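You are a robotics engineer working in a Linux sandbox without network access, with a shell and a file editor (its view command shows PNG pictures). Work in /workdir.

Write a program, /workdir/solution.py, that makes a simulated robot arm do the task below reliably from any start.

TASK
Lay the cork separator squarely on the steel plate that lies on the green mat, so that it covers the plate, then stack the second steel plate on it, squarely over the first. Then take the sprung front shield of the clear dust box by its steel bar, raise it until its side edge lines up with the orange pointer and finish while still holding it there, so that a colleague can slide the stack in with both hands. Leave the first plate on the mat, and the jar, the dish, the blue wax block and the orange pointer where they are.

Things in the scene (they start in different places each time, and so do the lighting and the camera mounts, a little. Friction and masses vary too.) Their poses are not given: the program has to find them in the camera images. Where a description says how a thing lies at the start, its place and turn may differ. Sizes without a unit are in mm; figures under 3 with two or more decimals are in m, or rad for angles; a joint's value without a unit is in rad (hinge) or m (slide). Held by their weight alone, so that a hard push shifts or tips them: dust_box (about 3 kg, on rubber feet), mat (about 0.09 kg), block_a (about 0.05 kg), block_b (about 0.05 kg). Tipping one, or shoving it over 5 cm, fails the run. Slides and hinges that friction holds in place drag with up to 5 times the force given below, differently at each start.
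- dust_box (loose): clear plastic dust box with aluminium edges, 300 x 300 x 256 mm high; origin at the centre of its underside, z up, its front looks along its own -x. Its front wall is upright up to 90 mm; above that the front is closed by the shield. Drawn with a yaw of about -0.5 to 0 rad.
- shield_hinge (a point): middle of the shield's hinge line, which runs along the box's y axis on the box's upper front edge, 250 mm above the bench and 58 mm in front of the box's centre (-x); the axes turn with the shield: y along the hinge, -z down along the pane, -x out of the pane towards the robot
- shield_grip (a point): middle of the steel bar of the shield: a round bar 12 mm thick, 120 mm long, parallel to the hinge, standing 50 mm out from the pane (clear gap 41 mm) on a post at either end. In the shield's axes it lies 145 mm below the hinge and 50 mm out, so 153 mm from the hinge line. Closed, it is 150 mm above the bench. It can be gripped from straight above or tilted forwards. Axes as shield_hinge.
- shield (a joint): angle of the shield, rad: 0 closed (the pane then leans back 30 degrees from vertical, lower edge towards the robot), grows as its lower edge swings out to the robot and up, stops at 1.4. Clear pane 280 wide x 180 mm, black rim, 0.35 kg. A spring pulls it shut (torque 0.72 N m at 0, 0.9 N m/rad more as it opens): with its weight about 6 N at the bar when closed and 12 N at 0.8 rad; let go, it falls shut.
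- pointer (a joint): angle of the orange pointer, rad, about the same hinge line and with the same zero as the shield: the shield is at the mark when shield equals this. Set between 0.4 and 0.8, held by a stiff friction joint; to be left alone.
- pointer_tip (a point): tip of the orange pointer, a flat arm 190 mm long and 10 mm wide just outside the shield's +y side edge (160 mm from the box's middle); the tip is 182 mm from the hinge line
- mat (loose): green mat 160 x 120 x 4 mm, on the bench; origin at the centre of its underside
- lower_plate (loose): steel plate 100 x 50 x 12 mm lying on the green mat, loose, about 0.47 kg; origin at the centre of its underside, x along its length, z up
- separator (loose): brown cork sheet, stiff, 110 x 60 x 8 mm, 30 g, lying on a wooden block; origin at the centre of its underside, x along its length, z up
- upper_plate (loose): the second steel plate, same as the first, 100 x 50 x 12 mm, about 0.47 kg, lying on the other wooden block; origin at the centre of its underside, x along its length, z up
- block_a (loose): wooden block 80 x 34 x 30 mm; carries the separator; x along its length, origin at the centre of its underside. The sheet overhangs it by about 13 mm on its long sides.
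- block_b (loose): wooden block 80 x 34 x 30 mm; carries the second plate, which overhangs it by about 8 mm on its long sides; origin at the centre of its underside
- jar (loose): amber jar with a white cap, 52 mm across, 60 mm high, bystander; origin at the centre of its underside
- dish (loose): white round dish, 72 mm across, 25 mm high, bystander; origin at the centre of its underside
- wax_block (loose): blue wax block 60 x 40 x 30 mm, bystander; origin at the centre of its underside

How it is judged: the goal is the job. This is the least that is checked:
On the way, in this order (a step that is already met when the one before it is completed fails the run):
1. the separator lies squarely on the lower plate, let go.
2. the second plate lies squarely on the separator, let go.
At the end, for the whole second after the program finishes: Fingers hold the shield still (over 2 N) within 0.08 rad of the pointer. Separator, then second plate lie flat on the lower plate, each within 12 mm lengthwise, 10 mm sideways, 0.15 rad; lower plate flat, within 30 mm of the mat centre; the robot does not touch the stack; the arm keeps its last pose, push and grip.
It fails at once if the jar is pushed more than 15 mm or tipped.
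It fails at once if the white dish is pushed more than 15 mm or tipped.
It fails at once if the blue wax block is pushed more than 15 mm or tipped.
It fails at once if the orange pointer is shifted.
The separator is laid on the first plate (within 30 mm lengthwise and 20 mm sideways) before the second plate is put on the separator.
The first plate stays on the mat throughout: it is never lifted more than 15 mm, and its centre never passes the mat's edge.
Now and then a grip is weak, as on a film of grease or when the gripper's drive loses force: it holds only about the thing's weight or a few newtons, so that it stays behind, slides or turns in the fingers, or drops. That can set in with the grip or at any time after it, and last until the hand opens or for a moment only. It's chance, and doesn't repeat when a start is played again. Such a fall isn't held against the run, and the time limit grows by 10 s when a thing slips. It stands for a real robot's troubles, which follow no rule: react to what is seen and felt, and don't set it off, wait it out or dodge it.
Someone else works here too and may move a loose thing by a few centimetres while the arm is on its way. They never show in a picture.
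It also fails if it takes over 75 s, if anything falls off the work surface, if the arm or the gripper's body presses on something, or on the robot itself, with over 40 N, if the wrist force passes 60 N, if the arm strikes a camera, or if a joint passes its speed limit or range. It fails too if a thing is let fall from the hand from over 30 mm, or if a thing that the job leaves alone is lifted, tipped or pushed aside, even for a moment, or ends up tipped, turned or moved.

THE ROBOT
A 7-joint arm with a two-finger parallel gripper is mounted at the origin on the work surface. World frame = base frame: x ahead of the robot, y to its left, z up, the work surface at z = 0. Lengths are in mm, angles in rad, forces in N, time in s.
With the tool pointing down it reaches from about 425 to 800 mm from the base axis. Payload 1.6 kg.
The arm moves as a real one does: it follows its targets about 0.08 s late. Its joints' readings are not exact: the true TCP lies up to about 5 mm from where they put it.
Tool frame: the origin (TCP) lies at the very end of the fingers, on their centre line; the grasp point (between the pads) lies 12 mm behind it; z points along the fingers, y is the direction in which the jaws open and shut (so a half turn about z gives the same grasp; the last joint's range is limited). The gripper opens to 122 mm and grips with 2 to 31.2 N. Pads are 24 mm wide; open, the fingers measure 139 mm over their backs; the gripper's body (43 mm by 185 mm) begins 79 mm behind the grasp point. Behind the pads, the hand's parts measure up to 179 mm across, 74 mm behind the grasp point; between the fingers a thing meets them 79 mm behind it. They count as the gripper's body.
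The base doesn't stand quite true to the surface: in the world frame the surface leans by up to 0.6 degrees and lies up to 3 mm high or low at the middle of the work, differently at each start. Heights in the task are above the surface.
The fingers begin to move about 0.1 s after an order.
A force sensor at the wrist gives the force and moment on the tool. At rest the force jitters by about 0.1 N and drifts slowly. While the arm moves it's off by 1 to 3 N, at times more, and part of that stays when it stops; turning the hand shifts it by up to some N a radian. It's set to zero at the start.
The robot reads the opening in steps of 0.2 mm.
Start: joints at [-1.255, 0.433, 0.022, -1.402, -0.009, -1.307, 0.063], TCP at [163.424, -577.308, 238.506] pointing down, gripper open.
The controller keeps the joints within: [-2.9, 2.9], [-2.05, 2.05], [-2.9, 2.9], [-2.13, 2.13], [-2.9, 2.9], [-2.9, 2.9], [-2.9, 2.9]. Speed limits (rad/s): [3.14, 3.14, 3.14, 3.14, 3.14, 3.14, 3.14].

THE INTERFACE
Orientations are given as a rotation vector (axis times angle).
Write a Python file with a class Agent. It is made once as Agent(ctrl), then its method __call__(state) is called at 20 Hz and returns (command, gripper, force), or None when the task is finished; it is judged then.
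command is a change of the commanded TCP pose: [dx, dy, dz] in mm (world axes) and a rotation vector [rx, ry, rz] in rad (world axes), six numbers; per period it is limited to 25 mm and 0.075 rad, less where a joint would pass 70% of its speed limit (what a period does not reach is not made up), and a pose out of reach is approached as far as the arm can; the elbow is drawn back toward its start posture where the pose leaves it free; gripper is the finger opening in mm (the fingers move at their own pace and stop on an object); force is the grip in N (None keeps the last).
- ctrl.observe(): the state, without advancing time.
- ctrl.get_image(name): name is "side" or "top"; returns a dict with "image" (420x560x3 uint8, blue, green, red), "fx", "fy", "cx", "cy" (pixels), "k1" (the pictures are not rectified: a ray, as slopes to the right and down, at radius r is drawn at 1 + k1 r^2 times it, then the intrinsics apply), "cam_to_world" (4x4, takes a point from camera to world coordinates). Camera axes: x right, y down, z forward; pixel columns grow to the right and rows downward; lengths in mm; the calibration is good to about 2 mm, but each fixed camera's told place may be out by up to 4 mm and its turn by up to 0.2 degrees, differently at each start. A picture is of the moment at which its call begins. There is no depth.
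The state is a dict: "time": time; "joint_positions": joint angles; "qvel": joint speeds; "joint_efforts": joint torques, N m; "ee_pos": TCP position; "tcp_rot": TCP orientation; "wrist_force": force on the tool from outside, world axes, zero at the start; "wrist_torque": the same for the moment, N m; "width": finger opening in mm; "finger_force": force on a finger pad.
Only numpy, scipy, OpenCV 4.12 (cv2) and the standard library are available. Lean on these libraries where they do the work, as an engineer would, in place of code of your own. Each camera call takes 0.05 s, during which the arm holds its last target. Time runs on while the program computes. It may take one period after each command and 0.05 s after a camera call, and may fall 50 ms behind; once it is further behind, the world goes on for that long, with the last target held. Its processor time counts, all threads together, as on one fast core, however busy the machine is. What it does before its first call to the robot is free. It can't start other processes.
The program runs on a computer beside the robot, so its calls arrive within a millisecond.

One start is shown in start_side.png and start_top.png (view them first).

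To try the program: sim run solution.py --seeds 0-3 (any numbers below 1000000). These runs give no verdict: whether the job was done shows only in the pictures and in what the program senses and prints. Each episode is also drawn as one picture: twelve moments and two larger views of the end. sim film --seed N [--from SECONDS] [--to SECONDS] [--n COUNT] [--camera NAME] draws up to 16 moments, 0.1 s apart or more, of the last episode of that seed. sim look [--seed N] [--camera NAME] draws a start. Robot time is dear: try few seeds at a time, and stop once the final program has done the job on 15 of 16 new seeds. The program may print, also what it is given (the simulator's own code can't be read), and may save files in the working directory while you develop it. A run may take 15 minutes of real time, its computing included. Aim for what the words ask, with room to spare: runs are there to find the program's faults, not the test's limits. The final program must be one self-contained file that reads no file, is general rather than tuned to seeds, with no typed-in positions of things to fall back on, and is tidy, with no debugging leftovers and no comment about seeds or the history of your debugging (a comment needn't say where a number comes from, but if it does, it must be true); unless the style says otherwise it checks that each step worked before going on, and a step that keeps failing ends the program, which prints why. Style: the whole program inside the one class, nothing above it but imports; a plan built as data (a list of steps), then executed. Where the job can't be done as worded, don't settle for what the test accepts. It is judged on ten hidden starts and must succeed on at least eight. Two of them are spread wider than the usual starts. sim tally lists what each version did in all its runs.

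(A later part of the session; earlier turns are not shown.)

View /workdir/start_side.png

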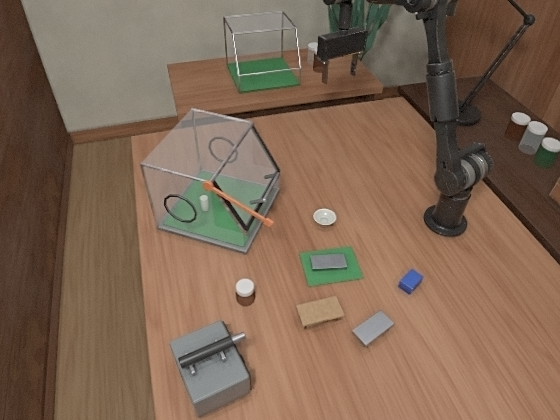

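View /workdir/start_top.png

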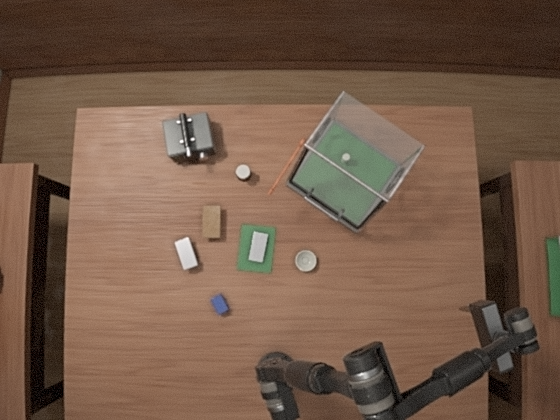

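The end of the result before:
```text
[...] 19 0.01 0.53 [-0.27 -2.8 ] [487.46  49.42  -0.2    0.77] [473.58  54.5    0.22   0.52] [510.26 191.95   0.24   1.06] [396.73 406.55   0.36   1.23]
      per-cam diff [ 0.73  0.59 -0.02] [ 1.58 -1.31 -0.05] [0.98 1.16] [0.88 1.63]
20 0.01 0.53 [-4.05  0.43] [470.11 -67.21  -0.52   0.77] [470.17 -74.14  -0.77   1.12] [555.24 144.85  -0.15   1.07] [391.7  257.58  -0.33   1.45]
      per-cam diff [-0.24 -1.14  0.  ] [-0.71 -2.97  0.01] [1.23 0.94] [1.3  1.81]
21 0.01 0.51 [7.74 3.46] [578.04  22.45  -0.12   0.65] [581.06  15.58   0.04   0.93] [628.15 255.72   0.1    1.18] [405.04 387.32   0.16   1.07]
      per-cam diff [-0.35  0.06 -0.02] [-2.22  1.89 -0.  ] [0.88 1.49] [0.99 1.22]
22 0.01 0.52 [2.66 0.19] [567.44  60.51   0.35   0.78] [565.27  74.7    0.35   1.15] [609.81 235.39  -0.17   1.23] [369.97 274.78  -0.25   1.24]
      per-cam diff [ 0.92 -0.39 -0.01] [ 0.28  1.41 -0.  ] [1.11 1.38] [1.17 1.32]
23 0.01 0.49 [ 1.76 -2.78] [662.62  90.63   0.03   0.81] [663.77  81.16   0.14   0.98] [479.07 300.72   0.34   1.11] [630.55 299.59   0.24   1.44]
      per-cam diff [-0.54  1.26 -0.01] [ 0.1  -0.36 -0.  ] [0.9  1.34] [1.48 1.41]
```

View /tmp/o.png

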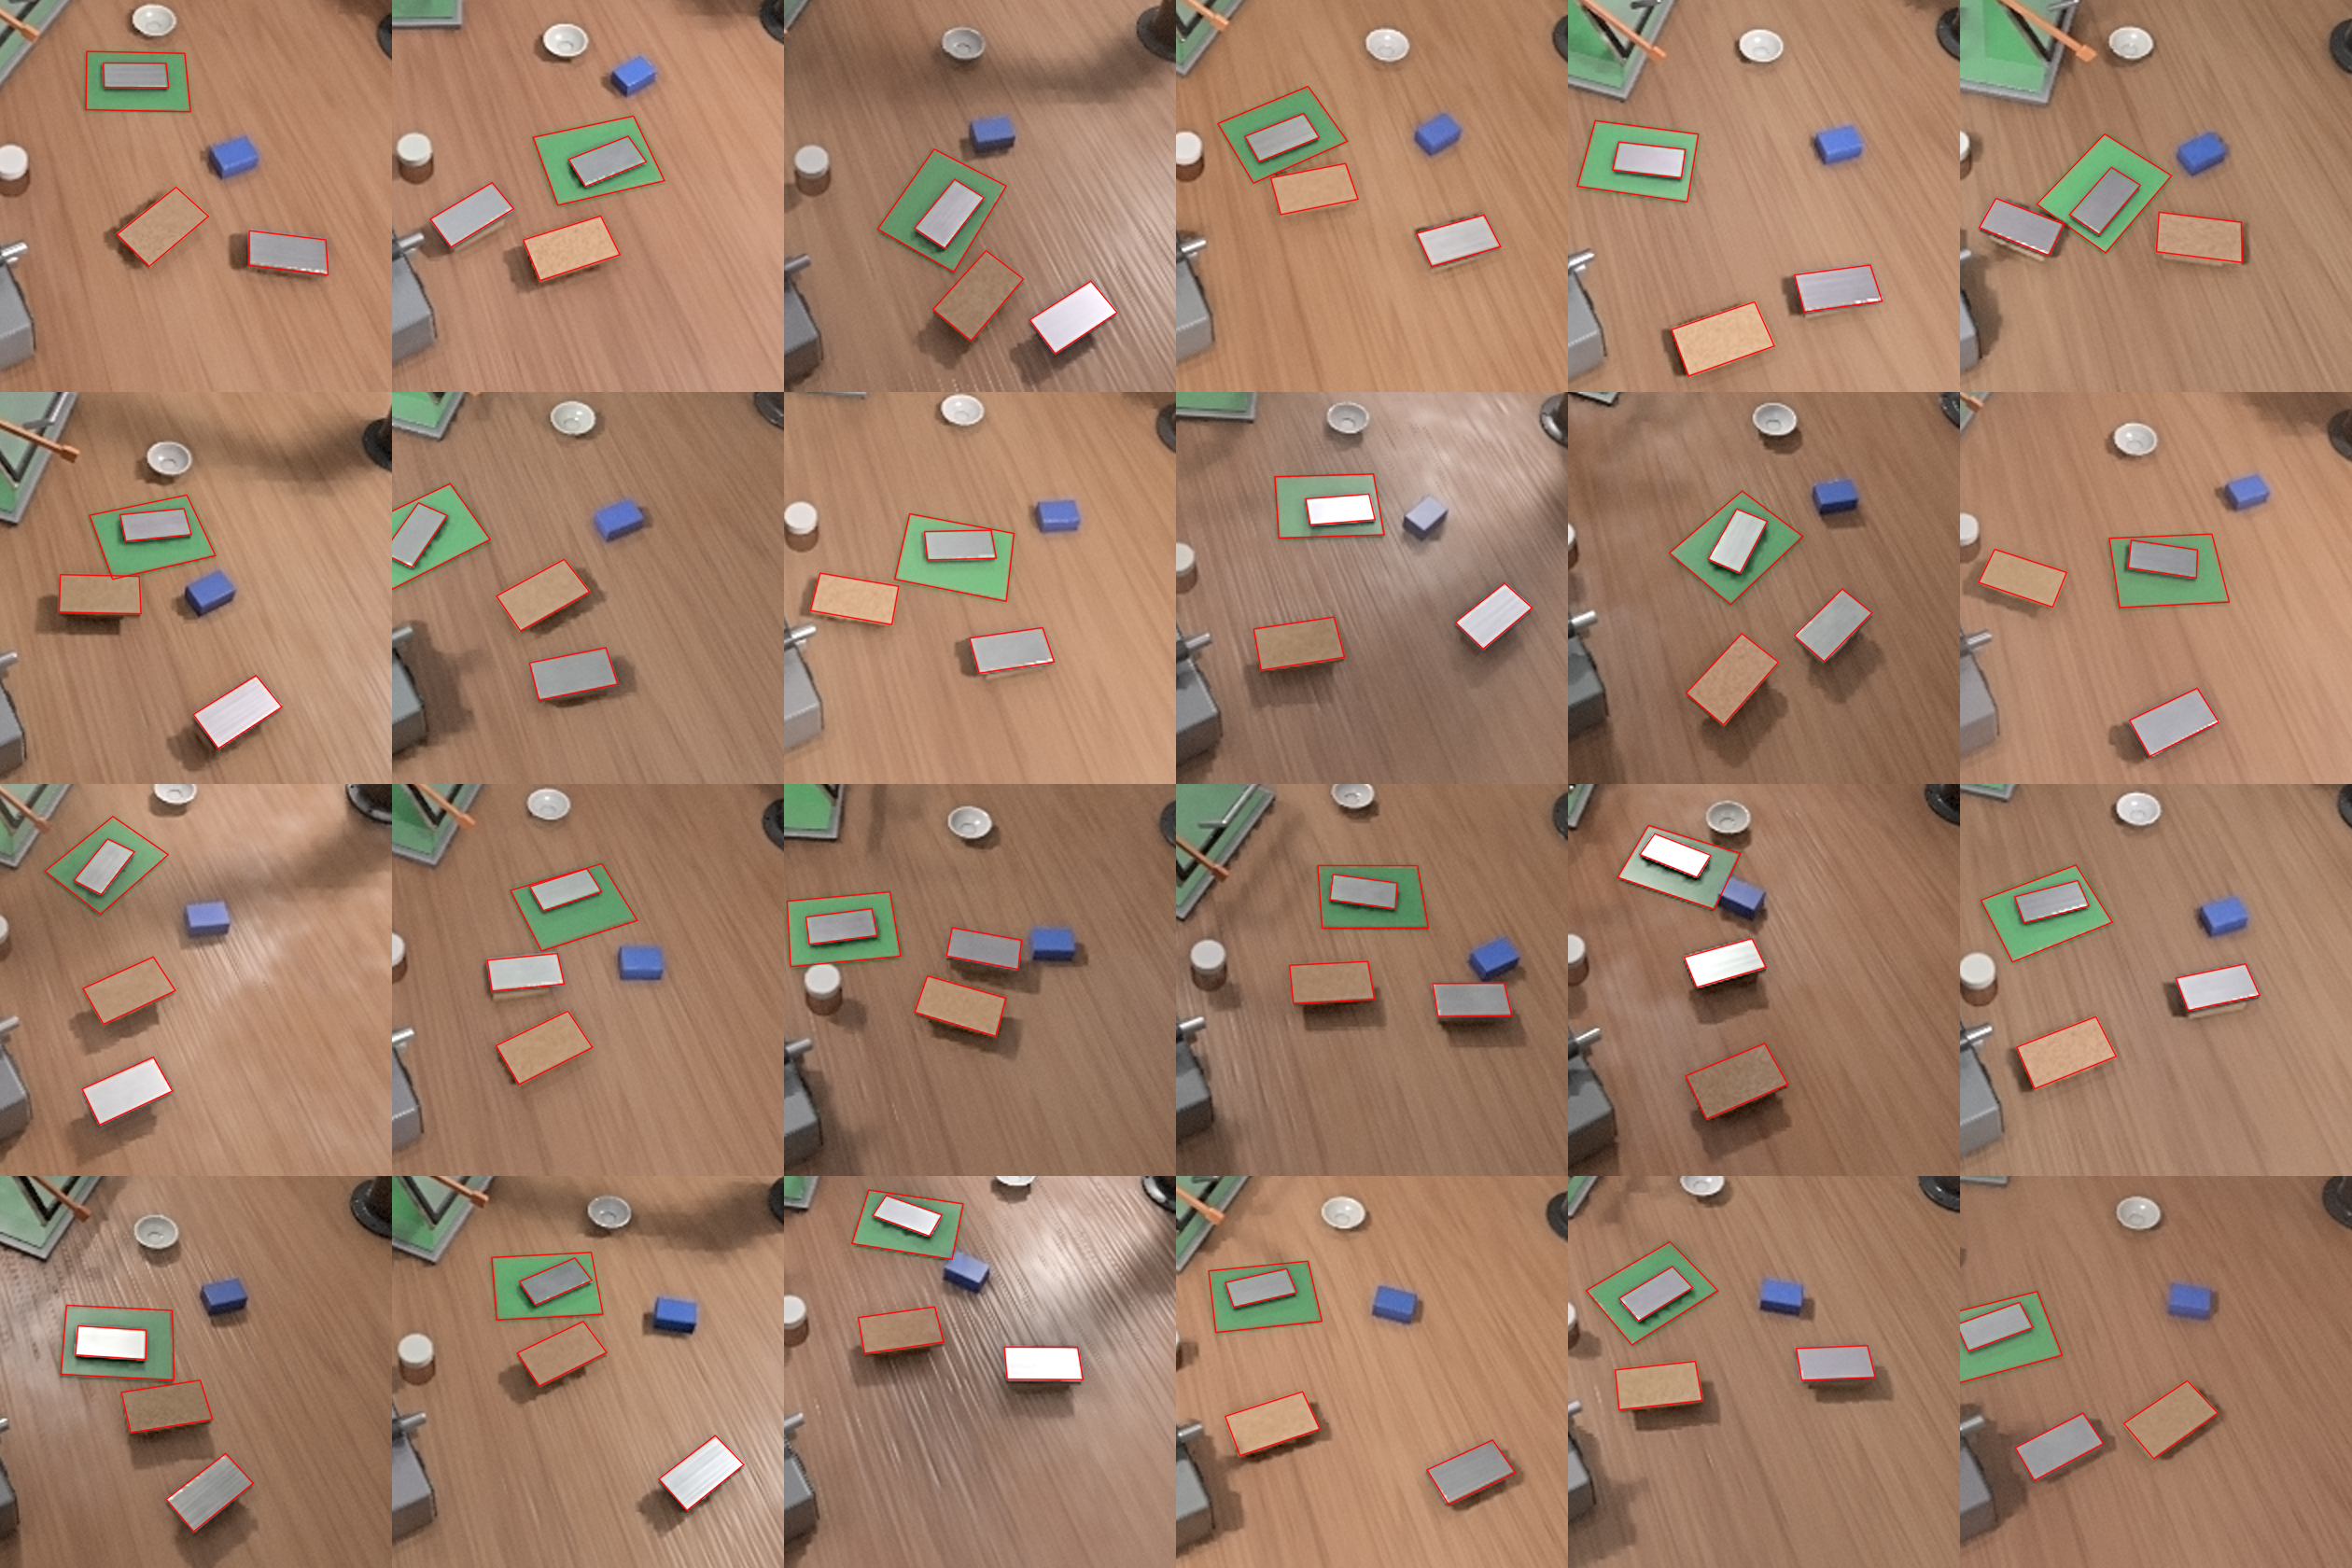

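```bash
cd /workdir; sed -i 's/neutral = (1 - view\["green"\]) \* np.clip/neutral = np.clip((0.18 - greenness) \/ 0.08, 0, 1) * np.clip/' p_vis.py
cat > p_box.py <<'E'

    # ----------------------------------------------------------------- dust box

    def fit_box(self, views, start):
        """Fits the outline of the box's green floor; returns the box's pose and a score."""
        half = self.SHAPES["box_floor"][0] / 2
        along = np.linspace(15 - half, half - 15, 24)
        quarter_turns = Rotation.from_euler("z", np.arange(4)[:, None] * np.pi / 2).as_matrix()
        inner, outer = (np.concatenate(np.c_[np.full(24, half + d), along, np.full(24, self.FLOOR_HEIGHT)] @ quarter_turns)
                        for d in (-4, 4))
        outline = np.array([inner, outer])

        def placed(x):
            return outline @ Rotation.from_euler("z", x[2] / 150).as_matrix().T + [x[0], x[1], 0]

        x = np.array([start[0], start[1], start[3] * 150])
        visible = [self.sample(view, "clear", placed(x)).min(axis=0) > 0.7 for view in views]

        def cost(x):
            steps = [-np.diff(self.sample(view, "floor", placed(x)), axis=0)[0, keep] for view, keep in zip(views, visible)]
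            return -np.concatenate(steps).sum() / max(sum(map(len, steps)), 40)

        for size in (8, 3):
            fit = minimize(cost, x, method="Nelder-Mead",
                           options={"initial_simplex": x + size * np.eye(4, 3, -1), "xatol": 0.2, "fatol": 0.001})
            x = fit.x
        return self.flat_pose(x, 0, x[2] / 150), -fit.fun

    def ridge(self, view, layer, box, angle, lines):
        """Mean contrast of lines, given in shield axes with a vector to their flanks."""
        points = np.concatenate([[line - flank, line, line + flank] for line, flank in lines], axis=1)
        points = self.on_shield(box, angle, points.reshape(-1, 3)).reshape(3, -1, 3)
        left, middle, right = self.sample(view, layer, points)
        keep = self.sample(view, "clear", points).min(axis=0) > 0.7
        return (keep * (middle - (left + right) / 2)).sum() / max(keep.sum(), 0.4 * keep.size)

    def fit_pointer(self, view, box):
        """The pointer's angle and its contrast; the line may pass a little beside the hinge."""
        def cost(x):
            line = np.linspace([x[1], 160, -25], [x[1], 160, -175], 40)
            return -self.ridge(view, "orange", box, x[0] / 100, [(line, np.array([11, 0, 0]))])

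        x = np.array(min(((a, 0.0) for a in np.arange(20, 100, 3.0)), key=cost))
        fit = minimize(cost, x, method="Nelder-Mead", options={"initial_simplex": x + 2 * np.eye(3, 2, -1), "xatol": 0.1})
        return fit.x[0] / 100, -fit.fun

    def find_box(self, views):
        """The box's pose and the pointer's angle; the pointer tells which side is the front."""
        middle, _, yaw = max(self.green_patches(views[0]), key=lambda patch: patch[1])
        box, score = self.fit_box(views, self.flat_pose(middle, 0, yaw))
        bearing = np.arctan2(box[1], box[0])
        yaws = bearing + self.half_turn(box[3] + np.array([0, np.pi / 2]) - bearing)
        fits = [(pose, *self.fit_pointer(views[1], pose)) for pose in (self.flat_pose(box, 0, yaw) for yaw in yaws)]
        box, angle, contrast = max(fits, key=lambda fit: fit[2])
        self.dbg = (score, contrast, min(f[2] for f in fits))
        return box, angle
E
sed -i 's/^            view\["green"\] = .*/&\n            view["floor"] = np.clip(greenness, -0.03, 0.2)/' p_vis.py
cat > t3.py <<'E'
from t2 import *
import t2
exec(open('p_head.py').read()+open('p_vis.py').read()+open('p_box.py').read()); t2.Agent=Agent
np.set_printoptions(precision=2,suppress=True,linewidth=200)
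tiles=[];t2s=[]
for i,d in enumerate(load()):
    A=mk(d); V=A.look()
    P=A.green_patches(V[0]); m=min(P,key=lambda p:abs(np.log(p[1]+1)-np.log(160*120)))
    f=[A.find([v],'mat',m[0],4,30,1) for v in V]; dd=f[0][0][:3]-f[1][0][:3]
    V[0]['origin']=V[0]['origin']-dd/2;V[1]['origin']=V[1]['origin']+dd/2
    lp,sc,_=A.find(V,'lower_plate',f[0][0],16,50)
    t=time.time(); box,ang=A.find_box(V); t=time.time()-t
    ptr=A.on_shield(box,ang,np.linspace([0,160,0],[0,160,-182],20))
    loc=np.abs(A.turn(lp).inv().apply(ptr-lp[:3])); cl=np.linalg.norm(np.maximum(loc[:,:2]-[22,93],0),axis=1).min()
    bar=A.on_shield(box,0,[[-50,0,-145]])[0]
    print(i,'%.2f %.2f'%(t,sc),box[[0,1,3]],round(ang,3),np.array(A.dbg),(A.fit_box(V[:1],box)[0]-A.fit_box(V[1:],box)[0])[[0,1,3]],'clear %.0f tipz %.0f bar r %.0f'%(cl,ptr[-1,2],np.hypot(*bar[:2])), round(A.fit_pointer(V[1],A.fit_box(V[1:],box)[0])[0]-ang,3))
    for v,T in zip(V,(t2s,tiles)):
        k=3; im=cv2.resize(d[v['name']][0]['image'],None,fx=k,fy=k,interpolation=2)
        draw(A,im,v,'box_floor',box+[0,0,12,0,0,0],k)
        for L in (ptr,A.on_shield(box,0,[[-50,-60,-145],[-50,60,-145]]),A.on_shield(box,0,[[0,-140,0],[0,140,0],[0,140,-180],[0,-140,-180],[0,-140,0]])):
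            cv2.polylines(im,[np.int32(((A.project(v,L)+.5)*k-.5)*16)],False,(255,0,0),1,16,4)
        c=np.int32(A.project(v,box[:3]+[-40,0,100])*k); T.append(cv2.getRectSubPix(im,(500,480),(float(c[0]),float(c[1]))))
cv2.imwrite('/tmp/o.png',np.vstack([np.hstack([T[j] for j in J]) for T,J in((tiles,(0,1,9,12)),(t2s,(0,1,9,12)),(tiles,(10,17,20,21)))]))
E
python3 t3.py
```

View /tmp/o.png

```text
0 0.03 1.13 [ 723.29 -258.69   -0.74] 0.593 [0.06 0.01 0.  ] [-0.36  3.27 -0.01] clear 142 tipz 170 bar r 612 -0.092
1 0.02 1.17 [ 661.36 -332.55   -0.25] 0.423 [0.06 0.04 0.  ] [ 4.79 -7.81 -0.  ] clear 224 tipz 144 bar r 572 0.151
2 0.02 1.21 [ 744.82 -304.45   -0.71] 0.499 [0.06 0.02 0.  ] [-2.64  0.51 -0.02] clear 224 tipz 155 bar r 642 -0.012
3 0.02 1.21 [ 717.24 -286.21   -0.7 ] 0.47 [0.06 0.01 0.  ] [-1.02 -0.2  -0.01] clear 47 tipz 151 bar r 610 -0.021
4 0.02 1.11 [ 645.87 -236.43   -0.61] 0.244 [0.07 0.02 0.  ] [ 3.78 -2.79 -0.  ] clear 2 tipz 119 bar r 521 0.028
5 0.03 1.06 [ 626.58 -216.35   -0.46] 0.435 [0.07 0.03 0.  ] [4.77 5.94 0.01] clear 88 tipz 145 bar r 491 0.006
6 0.02 1.15 [ 714.26 -202.45   -0.56] 0.801 [0.06 0.06 0.  ] [7.27 0.03 0.01] clear 112 tipz 206 bar r 578 0.003
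7 0.02 1.18 [ 628.84 -308.34   -0.64] 0.398 [0.08 0.01 0.  ] [3.09 0.63 0.  ] clear 142 tipz 140 bar r 530 -0.018
8 0.02 1.10 [ 628.84 -390.64   -0.36] 0.619 [0.06 0.02 0.  ] [-0.45  0.44 -0.  ] clear 208 tipz 174 bar r 571 -0.003
9 0.03 1.28 [ 630.24 -353.85   -0.35] 0.757 [0.07 0.04 0.  ] [ 0.18 -6.16  0.03] clear 94 tipz 198 bar r 552 -0.0
10 0.03 1.35 [ 642.76 -380.22    0.91] 0.591 [0.08 0.09 0.02] [ 2.4   1.66 -0.  ] clear 412 tipz 170 bar r 746 0.122
11 0.02 1.03 [ 745.61 -322.33   -0.67] 0.557 [0.06 0.   0.  ] [-3.97 -0.14 -0.02] clear 282 tipz 164 bar r 646 0.0
12 0.02 1.17 [ 661.12 -248.59   -0.73] 0.442 [0.07 0.   0.  ] [1.15 2.25 0.  ] clear 53 tipz 146 bar r 548 0.004
13 0.02 1.20 [ 663.5  -268.32   -0.62] 0.266 [0.07 0.03 0.  ] [ 3.39  1.89 -0.  ] clear 128 tipz 122 bar r 548 -0.029
14 0.02 1.19 [ 699.62 -319.26   -0.31] 0.657 [0.09 0.07 0.  ] [ 4.54 -3.41  0.01] clear 79 tipz 181 bar r 597 0.004
15 0.03 1.24 [ 724.72 -159.58   -0.74] 0.662 [0.07 0.06 0.  ] [ 5.92 -0.16 -0.03] clear 178 tipz 182 bar r 598 -0.312
16 0.03 1.37 [ 695.1  -362.99   -0.58] 0.677 [0.07 0.09 0.04] [-0.49  2.71 -0.  ] clear 79 tipz 184 bar r 612 -0.006
17 0.02 1.03 [ 640.11 -393.12   -0.55] 0.225 [0.06 0.03 0.  ] [ 1.03 -1.8   0.05] clear 114 tipz 117 bar r 577 -0.014
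18 0.02 1.32 [ 616.43 -250.29   -0.72] 0.532 [0.07 0.04 0.  ] [ 1.28 -1.21  0.01] clear 40 tipz 160 bar r 504 0.003
19 0.02 0.96 [ 661.34 -247.72   -0.71] 0.79 [0.08 0.05 0.  ] [4.36 0.34 0.01] clear 83 tipz 204 bar r 546 0.006
20 0.03 1.28 [ 683.22 -352.     -0.48] 0.552 [0.07 0.06 0.02] [-1.4   0.07  0.01] clear 69 tipz 163 bar r 595 0.003
21 0.03 1.17 [ 711.47 -264.42   -0.7 ] 0.477 [0.07 0.01 0.  ] [-0.75  2.23 -0.01] clear 49 tipz 152 bar r 598 0.092
22 0.03 1.31 [ 675.13 -329.71   -0.69] 0.383 [0.08 0.04 0.  ] [ 5.05 -0.89 -0.01] clear 70 tipz 138 bar r 584 -0.021
23 0.03 1.17 [ 649.53 -402.46   -0.43] 0.967 [0.06 0.01 0.  ] [-6.   -8.7  -0.02] clear 196 tipz 236 bar r 592 -0.002
```

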